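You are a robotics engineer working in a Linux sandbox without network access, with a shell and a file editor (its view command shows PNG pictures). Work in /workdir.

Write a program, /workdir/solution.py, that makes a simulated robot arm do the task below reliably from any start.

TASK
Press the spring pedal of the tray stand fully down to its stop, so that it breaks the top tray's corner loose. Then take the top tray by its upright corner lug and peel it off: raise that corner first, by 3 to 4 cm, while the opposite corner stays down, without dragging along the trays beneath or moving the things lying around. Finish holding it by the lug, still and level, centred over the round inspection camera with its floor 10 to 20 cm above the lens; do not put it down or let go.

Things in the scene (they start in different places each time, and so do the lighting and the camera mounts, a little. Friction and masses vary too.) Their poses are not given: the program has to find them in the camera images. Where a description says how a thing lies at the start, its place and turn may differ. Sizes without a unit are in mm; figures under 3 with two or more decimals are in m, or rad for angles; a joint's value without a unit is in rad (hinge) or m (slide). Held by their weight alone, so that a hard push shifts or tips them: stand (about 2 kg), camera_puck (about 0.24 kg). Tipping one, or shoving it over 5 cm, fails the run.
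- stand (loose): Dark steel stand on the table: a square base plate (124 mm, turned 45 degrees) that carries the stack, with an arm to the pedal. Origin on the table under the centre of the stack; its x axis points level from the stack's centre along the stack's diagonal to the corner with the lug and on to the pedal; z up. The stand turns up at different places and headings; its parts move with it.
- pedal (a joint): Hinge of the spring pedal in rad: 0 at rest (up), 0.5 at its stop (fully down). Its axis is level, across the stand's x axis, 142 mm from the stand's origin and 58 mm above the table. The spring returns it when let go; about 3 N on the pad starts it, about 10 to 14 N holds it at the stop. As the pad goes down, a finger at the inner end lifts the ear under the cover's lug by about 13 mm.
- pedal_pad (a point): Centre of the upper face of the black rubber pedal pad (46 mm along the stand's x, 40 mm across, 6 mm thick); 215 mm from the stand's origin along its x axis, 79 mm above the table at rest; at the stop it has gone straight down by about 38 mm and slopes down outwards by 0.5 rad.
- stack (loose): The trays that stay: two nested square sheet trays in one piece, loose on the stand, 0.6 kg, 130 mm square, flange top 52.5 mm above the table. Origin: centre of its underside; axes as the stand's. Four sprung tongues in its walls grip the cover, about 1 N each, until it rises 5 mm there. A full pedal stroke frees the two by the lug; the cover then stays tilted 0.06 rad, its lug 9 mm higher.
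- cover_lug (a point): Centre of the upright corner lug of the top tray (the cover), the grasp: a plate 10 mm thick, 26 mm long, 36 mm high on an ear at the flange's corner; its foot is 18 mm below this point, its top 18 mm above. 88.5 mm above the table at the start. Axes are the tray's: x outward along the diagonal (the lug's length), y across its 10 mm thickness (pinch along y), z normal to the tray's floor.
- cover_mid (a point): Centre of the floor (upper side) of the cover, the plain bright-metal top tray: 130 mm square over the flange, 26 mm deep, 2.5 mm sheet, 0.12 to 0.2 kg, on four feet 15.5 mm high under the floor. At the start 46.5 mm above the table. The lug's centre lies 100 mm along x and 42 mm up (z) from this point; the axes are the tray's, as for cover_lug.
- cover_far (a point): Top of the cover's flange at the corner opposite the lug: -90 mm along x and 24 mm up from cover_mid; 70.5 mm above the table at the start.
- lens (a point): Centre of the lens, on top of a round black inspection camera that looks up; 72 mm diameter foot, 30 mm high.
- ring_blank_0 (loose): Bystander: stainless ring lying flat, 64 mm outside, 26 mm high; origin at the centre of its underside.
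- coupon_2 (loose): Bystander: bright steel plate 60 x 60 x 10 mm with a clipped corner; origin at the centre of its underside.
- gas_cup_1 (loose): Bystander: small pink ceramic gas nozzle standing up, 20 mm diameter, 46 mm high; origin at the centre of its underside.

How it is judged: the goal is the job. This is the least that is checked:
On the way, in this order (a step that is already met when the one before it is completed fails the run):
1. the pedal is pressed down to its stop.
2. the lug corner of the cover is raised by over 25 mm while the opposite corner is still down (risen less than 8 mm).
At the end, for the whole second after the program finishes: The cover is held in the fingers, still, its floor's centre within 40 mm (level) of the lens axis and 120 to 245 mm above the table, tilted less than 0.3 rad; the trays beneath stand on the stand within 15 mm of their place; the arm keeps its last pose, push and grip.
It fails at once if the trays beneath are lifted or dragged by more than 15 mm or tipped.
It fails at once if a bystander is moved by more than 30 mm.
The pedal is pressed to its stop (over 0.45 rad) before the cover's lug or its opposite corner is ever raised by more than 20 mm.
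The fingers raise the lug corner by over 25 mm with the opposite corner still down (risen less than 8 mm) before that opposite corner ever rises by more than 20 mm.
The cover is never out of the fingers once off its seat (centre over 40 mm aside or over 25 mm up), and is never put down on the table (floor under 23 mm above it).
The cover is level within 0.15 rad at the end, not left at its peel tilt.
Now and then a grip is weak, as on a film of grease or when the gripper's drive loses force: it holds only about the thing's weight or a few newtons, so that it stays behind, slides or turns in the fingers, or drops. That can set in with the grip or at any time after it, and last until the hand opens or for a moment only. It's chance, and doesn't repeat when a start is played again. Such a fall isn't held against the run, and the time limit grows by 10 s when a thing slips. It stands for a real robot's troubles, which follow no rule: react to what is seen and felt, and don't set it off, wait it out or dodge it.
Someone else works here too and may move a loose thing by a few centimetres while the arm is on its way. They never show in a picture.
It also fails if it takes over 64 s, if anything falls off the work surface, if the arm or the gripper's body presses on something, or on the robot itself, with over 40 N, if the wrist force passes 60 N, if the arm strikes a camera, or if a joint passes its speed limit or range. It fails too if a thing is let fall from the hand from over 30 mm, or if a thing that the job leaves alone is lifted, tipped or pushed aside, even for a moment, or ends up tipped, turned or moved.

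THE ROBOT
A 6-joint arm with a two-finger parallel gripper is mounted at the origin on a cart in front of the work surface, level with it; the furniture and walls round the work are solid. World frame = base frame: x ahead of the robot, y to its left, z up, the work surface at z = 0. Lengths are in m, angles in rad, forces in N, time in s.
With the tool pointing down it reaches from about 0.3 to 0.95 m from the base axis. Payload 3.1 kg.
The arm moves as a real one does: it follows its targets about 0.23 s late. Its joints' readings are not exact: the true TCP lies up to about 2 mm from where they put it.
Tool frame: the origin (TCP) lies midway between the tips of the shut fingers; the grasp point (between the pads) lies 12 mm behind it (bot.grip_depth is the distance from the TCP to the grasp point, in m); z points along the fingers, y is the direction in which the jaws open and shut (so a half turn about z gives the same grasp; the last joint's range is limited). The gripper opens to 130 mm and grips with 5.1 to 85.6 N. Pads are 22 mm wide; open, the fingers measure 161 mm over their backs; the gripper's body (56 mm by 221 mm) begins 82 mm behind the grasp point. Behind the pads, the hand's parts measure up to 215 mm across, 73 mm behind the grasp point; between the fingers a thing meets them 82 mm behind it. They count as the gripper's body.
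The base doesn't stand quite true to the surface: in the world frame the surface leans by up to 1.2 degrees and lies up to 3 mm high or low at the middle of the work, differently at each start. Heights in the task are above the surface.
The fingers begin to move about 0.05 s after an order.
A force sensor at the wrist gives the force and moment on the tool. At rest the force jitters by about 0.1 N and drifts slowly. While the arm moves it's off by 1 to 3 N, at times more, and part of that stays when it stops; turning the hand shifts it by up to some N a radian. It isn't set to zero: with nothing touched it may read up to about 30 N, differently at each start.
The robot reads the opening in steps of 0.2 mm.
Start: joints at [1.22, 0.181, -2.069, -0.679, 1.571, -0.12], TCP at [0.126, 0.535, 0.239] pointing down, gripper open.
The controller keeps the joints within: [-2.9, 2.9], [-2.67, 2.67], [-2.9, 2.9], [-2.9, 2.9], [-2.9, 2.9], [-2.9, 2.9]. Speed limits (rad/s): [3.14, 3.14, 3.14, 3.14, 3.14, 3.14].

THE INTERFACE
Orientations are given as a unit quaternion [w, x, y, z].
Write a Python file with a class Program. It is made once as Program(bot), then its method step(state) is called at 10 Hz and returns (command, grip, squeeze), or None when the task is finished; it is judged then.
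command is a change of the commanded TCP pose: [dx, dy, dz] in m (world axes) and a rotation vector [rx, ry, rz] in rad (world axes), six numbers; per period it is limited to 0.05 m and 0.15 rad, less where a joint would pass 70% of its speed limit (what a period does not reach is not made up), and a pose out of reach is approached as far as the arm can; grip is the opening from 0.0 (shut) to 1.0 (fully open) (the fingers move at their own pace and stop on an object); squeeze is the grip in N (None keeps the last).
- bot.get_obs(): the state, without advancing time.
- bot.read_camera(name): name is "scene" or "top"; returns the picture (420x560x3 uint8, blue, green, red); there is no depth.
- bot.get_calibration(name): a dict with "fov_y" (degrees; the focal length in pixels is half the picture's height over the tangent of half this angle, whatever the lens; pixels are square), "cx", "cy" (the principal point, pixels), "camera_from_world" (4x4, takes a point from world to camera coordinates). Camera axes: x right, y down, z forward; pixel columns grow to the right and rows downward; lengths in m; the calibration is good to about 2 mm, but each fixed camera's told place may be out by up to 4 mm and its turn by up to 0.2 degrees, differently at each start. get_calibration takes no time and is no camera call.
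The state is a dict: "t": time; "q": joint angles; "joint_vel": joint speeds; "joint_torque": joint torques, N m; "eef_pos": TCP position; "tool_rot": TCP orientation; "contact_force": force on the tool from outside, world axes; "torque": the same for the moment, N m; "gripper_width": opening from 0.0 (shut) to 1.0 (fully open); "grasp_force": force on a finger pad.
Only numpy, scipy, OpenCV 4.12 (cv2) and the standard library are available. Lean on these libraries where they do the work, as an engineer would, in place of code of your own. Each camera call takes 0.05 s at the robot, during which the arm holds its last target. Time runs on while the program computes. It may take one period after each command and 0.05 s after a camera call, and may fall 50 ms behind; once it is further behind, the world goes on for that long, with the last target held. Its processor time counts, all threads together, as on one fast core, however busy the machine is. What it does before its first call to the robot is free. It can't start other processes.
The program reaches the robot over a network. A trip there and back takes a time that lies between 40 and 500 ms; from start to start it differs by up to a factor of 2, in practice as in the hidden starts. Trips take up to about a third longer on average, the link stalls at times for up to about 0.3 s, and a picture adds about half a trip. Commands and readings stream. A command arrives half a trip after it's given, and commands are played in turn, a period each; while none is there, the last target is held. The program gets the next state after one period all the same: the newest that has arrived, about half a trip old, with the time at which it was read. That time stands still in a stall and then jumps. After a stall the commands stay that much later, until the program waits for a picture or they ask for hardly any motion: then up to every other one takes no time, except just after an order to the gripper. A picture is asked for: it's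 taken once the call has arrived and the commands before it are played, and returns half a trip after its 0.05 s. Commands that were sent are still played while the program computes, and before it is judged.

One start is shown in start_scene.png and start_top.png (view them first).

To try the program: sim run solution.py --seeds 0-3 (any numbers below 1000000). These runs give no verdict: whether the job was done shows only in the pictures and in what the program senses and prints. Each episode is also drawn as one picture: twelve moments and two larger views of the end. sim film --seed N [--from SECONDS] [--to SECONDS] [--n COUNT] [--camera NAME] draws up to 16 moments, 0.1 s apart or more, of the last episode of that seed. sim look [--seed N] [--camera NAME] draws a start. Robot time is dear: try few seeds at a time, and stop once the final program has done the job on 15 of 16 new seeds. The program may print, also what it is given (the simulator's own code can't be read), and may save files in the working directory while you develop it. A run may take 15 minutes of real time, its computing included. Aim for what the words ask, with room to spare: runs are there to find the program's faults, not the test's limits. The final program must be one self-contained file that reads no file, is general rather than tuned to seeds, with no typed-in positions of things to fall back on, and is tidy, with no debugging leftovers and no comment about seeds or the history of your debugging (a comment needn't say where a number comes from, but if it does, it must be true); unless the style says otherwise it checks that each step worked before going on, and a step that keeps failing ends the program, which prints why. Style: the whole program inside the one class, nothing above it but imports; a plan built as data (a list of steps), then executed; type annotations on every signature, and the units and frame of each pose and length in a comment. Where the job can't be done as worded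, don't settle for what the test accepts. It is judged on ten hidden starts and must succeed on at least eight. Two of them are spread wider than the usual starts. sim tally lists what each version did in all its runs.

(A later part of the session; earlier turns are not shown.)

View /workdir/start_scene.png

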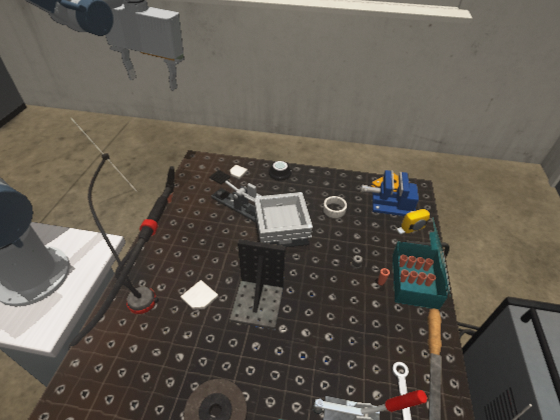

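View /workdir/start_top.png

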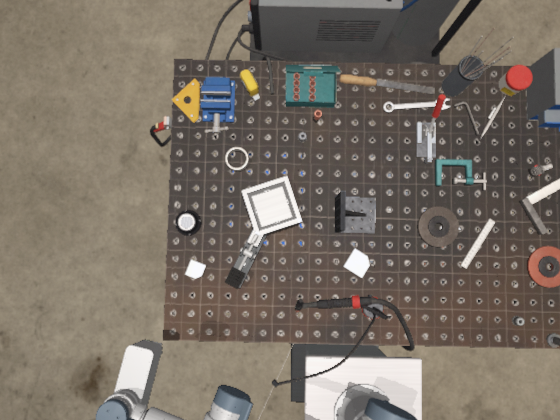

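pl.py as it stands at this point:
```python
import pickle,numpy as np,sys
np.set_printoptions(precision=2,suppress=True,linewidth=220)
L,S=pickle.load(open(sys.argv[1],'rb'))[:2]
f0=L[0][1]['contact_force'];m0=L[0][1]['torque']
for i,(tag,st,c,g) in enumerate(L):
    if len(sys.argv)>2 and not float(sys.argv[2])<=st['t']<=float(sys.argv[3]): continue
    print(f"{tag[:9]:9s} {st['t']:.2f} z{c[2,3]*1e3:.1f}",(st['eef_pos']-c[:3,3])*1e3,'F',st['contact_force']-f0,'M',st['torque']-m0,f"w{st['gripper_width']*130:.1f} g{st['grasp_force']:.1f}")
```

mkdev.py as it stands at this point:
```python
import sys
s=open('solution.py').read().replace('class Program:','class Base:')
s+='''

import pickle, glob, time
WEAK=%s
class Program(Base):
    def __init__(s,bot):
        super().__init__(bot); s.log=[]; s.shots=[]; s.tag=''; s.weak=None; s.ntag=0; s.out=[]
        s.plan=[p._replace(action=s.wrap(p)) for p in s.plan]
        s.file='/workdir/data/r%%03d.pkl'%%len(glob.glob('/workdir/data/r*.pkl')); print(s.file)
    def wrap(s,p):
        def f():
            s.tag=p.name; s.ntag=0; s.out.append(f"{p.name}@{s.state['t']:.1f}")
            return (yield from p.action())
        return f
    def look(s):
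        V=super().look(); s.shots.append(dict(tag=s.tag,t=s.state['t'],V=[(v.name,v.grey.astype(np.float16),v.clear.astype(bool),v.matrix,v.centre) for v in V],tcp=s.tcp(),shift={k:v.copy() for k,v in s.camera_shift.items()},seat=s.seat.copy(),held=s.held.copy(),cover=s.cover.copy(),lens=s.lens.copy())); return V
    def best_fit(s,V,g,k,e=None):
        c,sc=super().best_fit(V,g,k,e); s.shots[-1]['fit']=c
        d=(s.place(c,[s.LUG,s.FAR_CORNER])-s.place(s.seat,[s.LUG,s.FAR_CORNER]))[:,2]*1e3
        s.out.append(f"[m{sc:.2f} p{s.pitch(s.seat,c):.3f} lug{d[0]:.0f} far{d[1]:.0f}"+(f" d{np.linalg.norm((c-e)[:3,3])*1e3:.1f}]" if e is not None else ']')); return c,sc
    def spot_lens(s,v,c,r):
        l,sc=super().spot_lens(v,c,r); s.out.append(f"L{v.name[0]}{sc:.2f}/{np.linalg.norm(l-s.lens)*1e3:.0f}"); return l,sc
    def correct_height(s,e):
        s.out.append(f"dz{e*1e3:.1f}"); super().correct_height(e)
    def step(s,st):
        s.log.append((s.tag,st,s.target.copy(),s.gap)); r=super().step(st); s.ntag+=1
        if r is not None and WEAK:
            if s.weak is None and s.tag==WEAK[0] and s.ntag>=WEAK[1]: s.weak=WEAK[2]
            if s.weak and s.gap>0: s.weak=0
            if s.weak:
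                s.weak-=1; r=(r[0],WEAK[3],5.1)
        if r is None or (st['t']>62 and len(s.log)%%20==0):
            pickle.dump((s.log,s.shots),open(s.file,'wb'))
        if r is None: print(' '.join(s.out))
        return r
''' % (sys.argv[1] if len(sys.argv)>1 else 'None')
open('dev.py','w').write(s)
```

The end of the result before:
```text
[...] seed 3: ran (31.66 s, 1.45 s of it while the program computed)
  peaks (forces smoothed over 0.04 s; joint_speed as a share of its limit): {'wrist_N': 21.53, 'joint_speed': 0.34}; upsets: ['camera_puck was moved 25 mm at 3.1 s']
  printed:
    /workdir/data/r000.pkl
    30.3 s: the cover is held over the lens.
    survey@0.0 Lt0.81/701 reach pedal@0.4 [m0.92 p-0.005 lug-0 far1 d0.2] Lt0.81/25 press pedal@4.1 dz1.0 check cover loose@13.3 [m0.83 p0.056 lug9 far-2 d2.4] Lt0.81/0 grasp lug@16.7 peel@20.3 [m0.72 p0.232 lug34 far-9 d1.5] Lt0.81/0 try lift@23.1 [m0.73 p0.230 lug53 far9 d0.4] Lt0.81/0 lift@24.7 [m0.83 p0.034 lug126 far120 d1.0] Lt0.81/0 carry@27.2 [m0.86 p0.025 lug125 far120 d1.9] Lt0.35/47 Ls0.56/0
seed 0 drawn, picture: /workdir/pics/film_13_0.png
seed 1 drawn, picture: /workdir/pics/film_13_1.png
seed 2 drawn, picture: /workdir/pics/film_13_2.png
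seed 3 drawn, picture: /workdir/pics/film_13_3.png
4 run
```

```bash
cd /workdir; sed -i "s|s.file='/workdir/data/r%%03d.pkl'%%len(glob.glob('/workdir/data/r\*.pkl'))|s.file='/workdir/data/r%%d.pkl'%%(abs(int(bot.get_calibration('top')['camera_from_world'][0][3]*1e9))%%10000)|" mkdev.py; grep -n "s.file=" mkdev.py; python pl.py data/r000.pkl 25.5 40 | cut -c1-130; python pl.py data/r000.pkl 8 13 | cut -c1-130
```

```text
11:        s.file='/workdir/data/r%%d.pkl'%%(abs(int(bot.get_calibration('top')['camera_from_world'][0][3]*1e9))%%10000); print(s.file)
lift      25.53 z205.7 [ 0.22  1.16 -3.25] F [ 0.44 -1.59 -1.79] M [-0.01  0.25  0.05] w9.6 g79.9
lift      25.63 z205.7 [-0.11  0.85 -1.49] F [ 0.5  -1.47 -1.84] M [-0.    0.26  0.06] w9.6 g79.9
lift      25.73 z205.7 [-0.17  0.48 -0.78] F [ 0.4  -1.23 -1.52] M [0.   0.26 0.06] w9.6 g79.9
lift      25.83 z205.7 [-0.11  0.18 -0.46] F [ 0.74 -1.45 -1.69] M [0.01 0.26 0.05] w9.6 g79.9
lift      25.93 z205.7 [-0.07  0.04 -0.33] F [ 0.68 -1.43 -1.77] M [0.01 0.27 0.05] w9.6 g79.9
carry     26.43 z205.7 [ 0.4  -1.19 -0.16] F [ 0.7  -1.48 -1.85] M [0.01 0.27 0.06] w9.6 g79.9
carry     26.53 z205.7 [ 1.79 -4.55 -0.16] F [ 0.78 -1.51 -1.88] M [0.   0.26 0.06] w9.6 g79.9
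carry     26.63 z205.7 [ 3.77 -9.46 -0.12] F [ 0.68 -1.57 -2.09] M [-0.02  0.26  0.05] w9.6 g79.9
carry     26.73 z205.7 [  5.92 -15.2   -0.12] F [ 0.85 -2.13 -2.07] M [-0.03  0.25  0.06] w9.6 g79.9
carry     26.83 z205.7 [  8.13 -21.53  -0.09] F [ 0.29 -1.86 -2.14] M [-0.02  0.25  0.06] w9.6 g79.9
carry     26.92 z205.7 [ 11.   -29.05   0.03] F [ 1.11 -2.67 -2.33] M [-0.13  0.24  0.04] w9.6 g79.9
carry     26.92 z205.6 [ 16.47 -42.19   0.06] F [ 1.11 -2.67 -2.33] M [-0.13  0.24  0.04] w9.6 g79.9
carry     27.12 z205.6 [ 15.28 -36.76   0.61] F [ 1.2  -1.44 -2.16] M [0.   0.25 0.05] w9.6 g79.9
carry     27.23 z205.6 [ 18.73 -45.7    0.26] F [ 1.02 -1.45 -2.27] M [0.   0.25 0.06] w9.6 g79.9
carry     27.32 z205.5 [ 23.97 -57.88   0.15] F [ 1.14 -1.37 -2.13] M [-0.02  0.27  0.05] w9.6 g79.9
carry     27.43 z205.5 [ 28.57 -67.49   0.1 ] F [ 1.74 -4.23 -1.55] M [-0.34  0.09  0.04] w9.6 g79.9
carry     27.53 z205.5 [ 22.71 -53.66  -0.02] F [ 1.12 -1.48 -1.63] M [0.03 0.27 0.05] w9.6 g79.9
carry     27.63 z205.5 [ 16.66 -39.14  -0.05] F [ 0.53 -1.52 -1.26] M [-0.02  0.26  0.05] w9.6 g79.9
carry     27.73 z205.5 [ 10.74 -24.95  -0.08] F [ 0.3  -1.53 -2.21] M [-0.    0.27  0.05] w9.6 g79.9
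carry     27.82 z205.5 [  3.86 -10.24  -0.11] F [-1.16  1.87 -2.12] M [0.37 0.47 0.18] w9.6 g79.9
carry     27.93 z205.5 [ 1.09 -3.61 -0.16] F [-0.03 -1.32 -2.07] M [0.07 0.31 0.06] w9.6 g79.9
carry     28.03 z205.5 [ 0.22 -1.32 -0.18] F [ 0.71 -1.16 -1.59] M [0.04 0.28 0.06] w9.6 g79.9
carry     28.13 z205.5 [ 0.07 -0.57 -0.14] F [ 0.72 -1.22 -1.79] M [0.03 0.27 0.05] w9.6 g79.9
carry     28.23 z205.5 [ 0.07 -0.35 -0.13] F [ 0.71 -1.5  -2.07] M [0.02 0.27 0.05] w9.6 g79.9
carry     29.00 z205.5 [ 0.91 -2.36 -0.1 ] F [ 1.01 -1.41 -1.92] M [0.02 0.26 0.06] w9.6 g79.9
carry     29.10 z205.4 [ 3.65 -8.97 -0.04] F [ 1.02 -1.68 -1.87] M [-0.01  0.26  0.05] w9.6 g79.9
carry     29.20 z205.2 [  7.73 -18.34   0.14] F [ 0.82 -2.17 -1.86] M [-0.02  0.26  0.05] w9.6 g79.9
carry     29.30 z205.0 [ 12.8  -29.06   0.27] F [ 1.51 -3.26 -1.65] M [-0.12  0.19  0.04] w9.6 g79.9
carry     29.39 z205.0 [  9.48 -21.3    0.19] F [-0.53 -0.51 -1.75] M [0.17 0.42 0.05] w9.6 g79.9
carry     29.50 z205.0 [ 3.93 -9.57  0.02] F [ 0.5  -0.59 -1.71] M [0.01 0.25 0.06] w9.6 g79.9
carry     29.60 z205.0 [ 0.81 -3.28 -0.13] F [ 0.59 -1.24 -2.52] M [0.01 0.26 0.06] w9.6 g79.9
carry     29.70 z205.0 [-0.13 -0.93 -0.16] F [ 1.09 -1.35 -2.35] M [0.03 0.27 0.06] w9.6 g79.9
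carry     29.79 z205.0 [-0.24 -0.26 -0.15] F [ 0.69 -1.   -1.96] M [0.03 0.28 0.06] w9.6 g79.9
carry     30.15 z205.0 [ 0.97 -2.77 -0.1 ] F [ 0.71 -1.42 -1.78] M [0.02 0.28 0.05] w9.6 g79.9
carry     30.36 z204.9 [  3.98 -10.61   0.01] F [ 0.72 -1.41 -1.85] M [0.02 0.27 0.06] w9.6 g79.9
carry     30.46 z204.8 [  8.54 -22.61   0.16] F [ 0.82 -1.54 -1.78] M [0.01 0.27 0.07] w9.6 g79.9
carry     30.56 z204.6 [ 13.9  -36.53   0.35] F [ 0.6  -1.96 -1.72] M [-0.02  0.28  0.05] w9.6 g79.9
carry     30.65 z204.4 [ 19.42 -50.01   0.48] F [ 0.46 -1.92 -2.03] M [-0.03  0.29  0.05] w9.6 g79.9
carry     30.76 z204.2 [ 22.99 -58.03   0.63] F [ 1.13 -2.49 -1.6 ] M [-0.13  0.2   0.05] w9.6 g79.9
carry     30.86 z204.2 [ 18.18 -46.42   0.46] F [ 0.56 -1.76 -1.85] M [-0.05  0.26  0.05] w9.6 g79.9
carry     30.96 z204.2 [ 12.85 -32.78   0.28] F [ 0.33 -2.   -1.08] M [-0.01  0.28  0.05] w9.6 g79.9
carry     31.06 z204.2 [  7.05 -18.21   0.11] F [ 0.95 -1.23 -1.96] M [0.04 0.24 0.05] w9.6 g79.9
carry     31.16 z204.2 [ 1.54 -6.86 -0.07] F [ 0.26 -0.53 -1.99] M [0.06 0.32 0.05] w9.6 g79.9
carry     31.26 z204.2 [ 0.04 -2.46 -0.19] F [ 0.72 -0.67 -2.31] M [0.06 0.29 0.06] w9.6 g79.9
carry     31.36 z204.2 [-0.24 -0.87 -0.16] F [ 0.68 -1.34 -1.84] M [0.02 0.28 0.06] w9.6 g79.9
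carry     31.46 z204.2 [-0.13 -0.38 -0.14] F [ 0.63 -1.38 -1.79] M [0.01 0.29 0.05] w9.6 g79.9
carry     31.82 z203.9 [ 2.83 -5.92  0.14] F [ 0.79 -1.5  -1.73] M [0.01 0.28 0.05] w9.6 g79.9
carry     32.08 z203.4 [  8.15 -17.27   0.68] F [ 0.85 -1.45 -1.71] M [0.01 0.27 0.06] w9.6 g79.9
carry     32.17 z203.1 [ 10.79 -22.52   0.92] F [ 0.7  -1.85 -1.49] M [-0.02  0.27  0.05] w9.6 g79.9
carry     32.27 z203.1 [ 10.62 -20.2    0.8 ] F [ 2.11 -3.2  -2.17] M [-0.12  0.18  0.05] w9.6 g79.9
carry     32.37 z203.1 [  7.25 -13.57   0.51] F [-1.59  0.6  -1.5 ] M [0.37 0.65 0.06] w9.6 g79.9
carry     32.48 z203.1 [ 1.52 -4.84  0.08] F [-1.68  1.29 -1.12] M [0.26 0.56 0.07] w9.6 g79.9
carry     32.58 z203.1 [ 0.05 -1.67 -0.08] F [ 0.52 -1.22 -1.69] M [0.04 0.33 0.06] w9.6 g79.9
carry     32.67 z203.1 [-0.36 -0.43 -0.12] F [ 0.7  -1.65 -1.66] M [0.01 0.3  0.05] w9.6 g79.9
carry     32.77 z203.1 [-0.3  -0.09 -0.12] F [ 0.77 -1.49 -1.36] M [0.   0.29 0.06] w9.6 g79.9
press ped 8.07 z58.1 [0.23 1.07 1.1 ] F [-5.06  2.07  8.73] M [0.43 1.19 0.01] w0.5 g5.2
press ped 8.17 z58.1 [0.25 1.06 0.99] F [-5.07  2.02  8.75] M [0.43 1.19 0.03] w0.5 g5.2
press ped 8.27 z57.8 [0.23 1.07 1.23] F [-5.05  2.07  8.76] M [0.42 1.19 0.02] w0.5 g5.2
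press ped 8.37 z57.5 [0.25 1.06 1.49] F [-5.08  1.82  8.77] M [0.42 1.19 0.02] w0.5 g5.2
press ped 8.47 z57.2 [0.26 1.07 1.64] F [-5.17  1.86  8.91] M [0.41 1.2  0.03] w0.5 g5.2
press ped 8.56 z56.9 [0.27 1.07 1.73] F [-4.98  1.92  8.95] M [0.4  1.18 0.02] w0.5 g5.2
press ped 8.67 z56.6 [0.28 1.06 1.76] F [-5.1   1.65  8.79] M [0.39 1.18 0.02] w0.5 g5.2
press ped 8.76 z56.3 [0.29 1.07 1.79] F [-4.81  1.83  8.91] M [0.37 1.16 0.02] w0.5 g5.2
press ped 8.87 z56.0 [0.3  1.06 1.77] F [-5.02  1.72  8.87] M [0.35 1.15 0.02] w0.5 g5.2
press ped 8.96 z55.7 [0.3  1.07 1.81] F [-4.95  1.44  9.04] M [0.33 1.15 0.02] w0.5 g5.2
press ped 9.07 z55.4 [0.33 1.06 1.82] F [-5.12  1.22  9.01] M [0.3  1.15 0.03] w0.5 g5.3
press ped 9.16 z55.1 [0.35 1.07 1.85] F [-4.87  1.35  9.13] M [0.29 1.13 0.02] w0.5 g5.3
press ped 9.27 z54.8 [0.36 1.06 1.84] F [-4.77  1.23  9.37] M [0.27 1.12 0.02] w0.5 g5.3
press ped 9.37 z54.5 [0.37 1.05 1.85] F [-4.58  1.18  9.22] M [0.25 1.09 0.02] w0.5 g5.3
press ped 9.45 z54.2 [0.41 1.06 1.93] F [-4.73  1.09  9.27] M [0.24 1.09 0.02] w0.5 g5.3
press ped 9.57 z53.9 [0.42 1.06 1.9 ] F [-4.56  0.86  9.34] M [0.21 1.07 0.02] w0.5 g5.3
press ped 9.67 z53.6 [0.44 1.06 1.93] F [-4.69  0.56  9.44] M [0.19 1.05 0.02] w0.5 g5.3
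press ped 9.77 z53.3 [0.45 1.06 1.97] F [-4.63  0.57  9.49] M [0.15 1.04 0.01] w0.5 g5.3
press ped 9.87 z53.0 [0.48 1.06 2.01] F [-4.44  0.42  9.47] M [0.13 1.02 0.02] w0.5 g5.3
press ped 9.97 z52.7 [0.48 1.06 2.02] F [-4.61  0.3   9.57] M [0.12 1.02 0.01] w0.5 g5.3
press ped 10.06 z52.4 [0.53 1.05 2.06] F [-4.27  0.6   9.76] M [0.12 1.01 0.01] w0.5 g5.3
press ped 10.17 z52.1 [0.55 1.04 2.06] F [-4.34  0.59  9.81] M [0.1  0.99 0.02] w0.5 g5.3
press ped 10.27 z51.8 [0.58 1.04 2.08] F [-4.25  0.33  9.7 ] M [0.09 0.98 0.01] w0.5 g5.4
press ped 10.37 z51.5 [0.6  1.02 2.09] F [-4.22  0.16  9.92] M [0.08 0.97 0.01] w0.5 g5.4
press ped 10.47 z51.2 [0.63 1.02 2.11] F [-3.91  0.46  9.94] M [0.07 0.95 0.  ] w0.5 g5.4
press ped 10.57 z50.9 [0.66 1.   2.13] F [-4.1   0.16  9.96] M [0.05 0.94 0.01] w0.5 g5.4
press ped 10.66 z50.6 [0.69 1.   2.16] F [-3.75 -0.   10.11] M [0.04 0.93 0.  ] w0.5 g5.4
press ped 10.77 z50.3 [0.74 0.98 2.16] F [-4.05  0.13 10.29] M [0.02 0.91 0.01] w0.5 g5.4
press ped 10.87 z50.0 [0.75 0.99 2.18] F [-3.97  0.04 10.33] M [-0.    0.91  0.01] w0.5 g5.4
press ped 10.96 z49.7 [0.8  0.97 2.23] F [-3.73  0.06 10.11] M [-0.01  0.89  0.01] w0.5 g5.4
press ped 11.07 z49.4 [0.85 1.   2.3 ] F [-4.5  -0.34 11.65] M [-0.1   1.03  0.  ] w0.5 g6.2
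press ped 11.17 z49.1 [0.92 1.08 2.47] F [-5.71 -0.67 13.18] M [-0.15  1.21  0.  ] w0.5 g7.1
press ped 11.26 z48.8 [0.96 1.09 2.64] F [-6.45 -1.37 14.79] M [-0.27  1.36  0.  ] w0.5 g7.9
press ped 11.37 z48.8 [1.03 1.13 2.51] F [-7.5  -1.87 16.67] M [-0.42  1.55 -0.01] w0.5 g8.9
press ped 11.46 z48.8 [1.19 1.27 2.46] F [-6.77 -1.33 16.99] M [-0.29  1.46 -0.01] w0.5 g9.0
press ped 11.57 z48.8 [1.32 1.35 2.41] F [-6.97 -1.02 17.57] M [-0.26  1.47 -0.01] w0.5 g9.3
press ped 11.67 z50.2 [1.38 1.38 1.02] F [-7.09 -1.16 17.87] M [-0.26  1.48 -0.01] w0.5 g9.4
press ped 11.77 z54.2 [ 1.39  1.39 -2.94] F [-6.97 -1.1  17.8 ] M [-0.27  1.47 -0.01] w0.5 g9.4
press ped 11.86 z60.0 [ 1.39  1.4  -8.81] F [-6.9  -0.91 17.84] M [-0.25  1.46 -0.  ] w0.5 g9.4
press ped 11.96 z67.0 [  1.02   1.15 -15.02] F [0.06 2.73 9.09] M [0.6  0.17 0.02] w0.5 g5.0
press ped 12.07 z73.9 [  0.52   1.05 -18.55] F [-0.61  4.97  8.2 ] M [1.09 0.25 0.07] w0.5 g4.8
press ped 12.17 z79.8 [  0.15   0.78 -19.6 ] F [-1.16  4.24  6.85] M [0.94 0.32 0.06] w0.5 g4.2
press ped 12.26 z83.8 [  0.12   0.65 -18.1 ] F [-0.16  4.29  6.07] M [0.79 0.08 0.05] w0.5 g3.3
press ped 12.37 z85.1 [  0.48   0.39 -12.8 ] F [2.72 2.25 4.36] M [ 0.44 -0.48  0.04] w0.5 g2.2
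press ped 12.47 z89.8 [  0.6   -0.36 -12.44] F [3.11 1.75 3.55] M [ 0.27 -0.58  0.03] w0.5 g1.6
press ped 12.57 z102.6 [  0.43  -1.3  -21.72] F [2.78 1.57 2.3 ] M [ 0.22 -0.47  0.03] w0.5 g1.2
press ped 12.67 z120.1 [ -0.02  -2.01 -35.69] F [ 1.55 -0.18  0.35] M [ 0.01 -0.26 -0.  ] w0.5 g0.7
press ped 12.77 z137.6 [ -0.36  -2.82 -46.45] F [ 0.41 -0.41 -1.03] M [-0.07  0.02  0.  ] w0.5 g0.0
press ped 12.87 z150.5 [ -0.24  -2.13 -47.15] F [ 0.35 -0.45 -0.67] M [-0.06  0.01  0.01] w0.5 g0.0
press ped 12.97 z155.1 [ -0.3   -1.35 -36.93] F [ 1.18 -0.61  0.65] M [-0.07  0.02  0.  ] w0.5 g0.0
```

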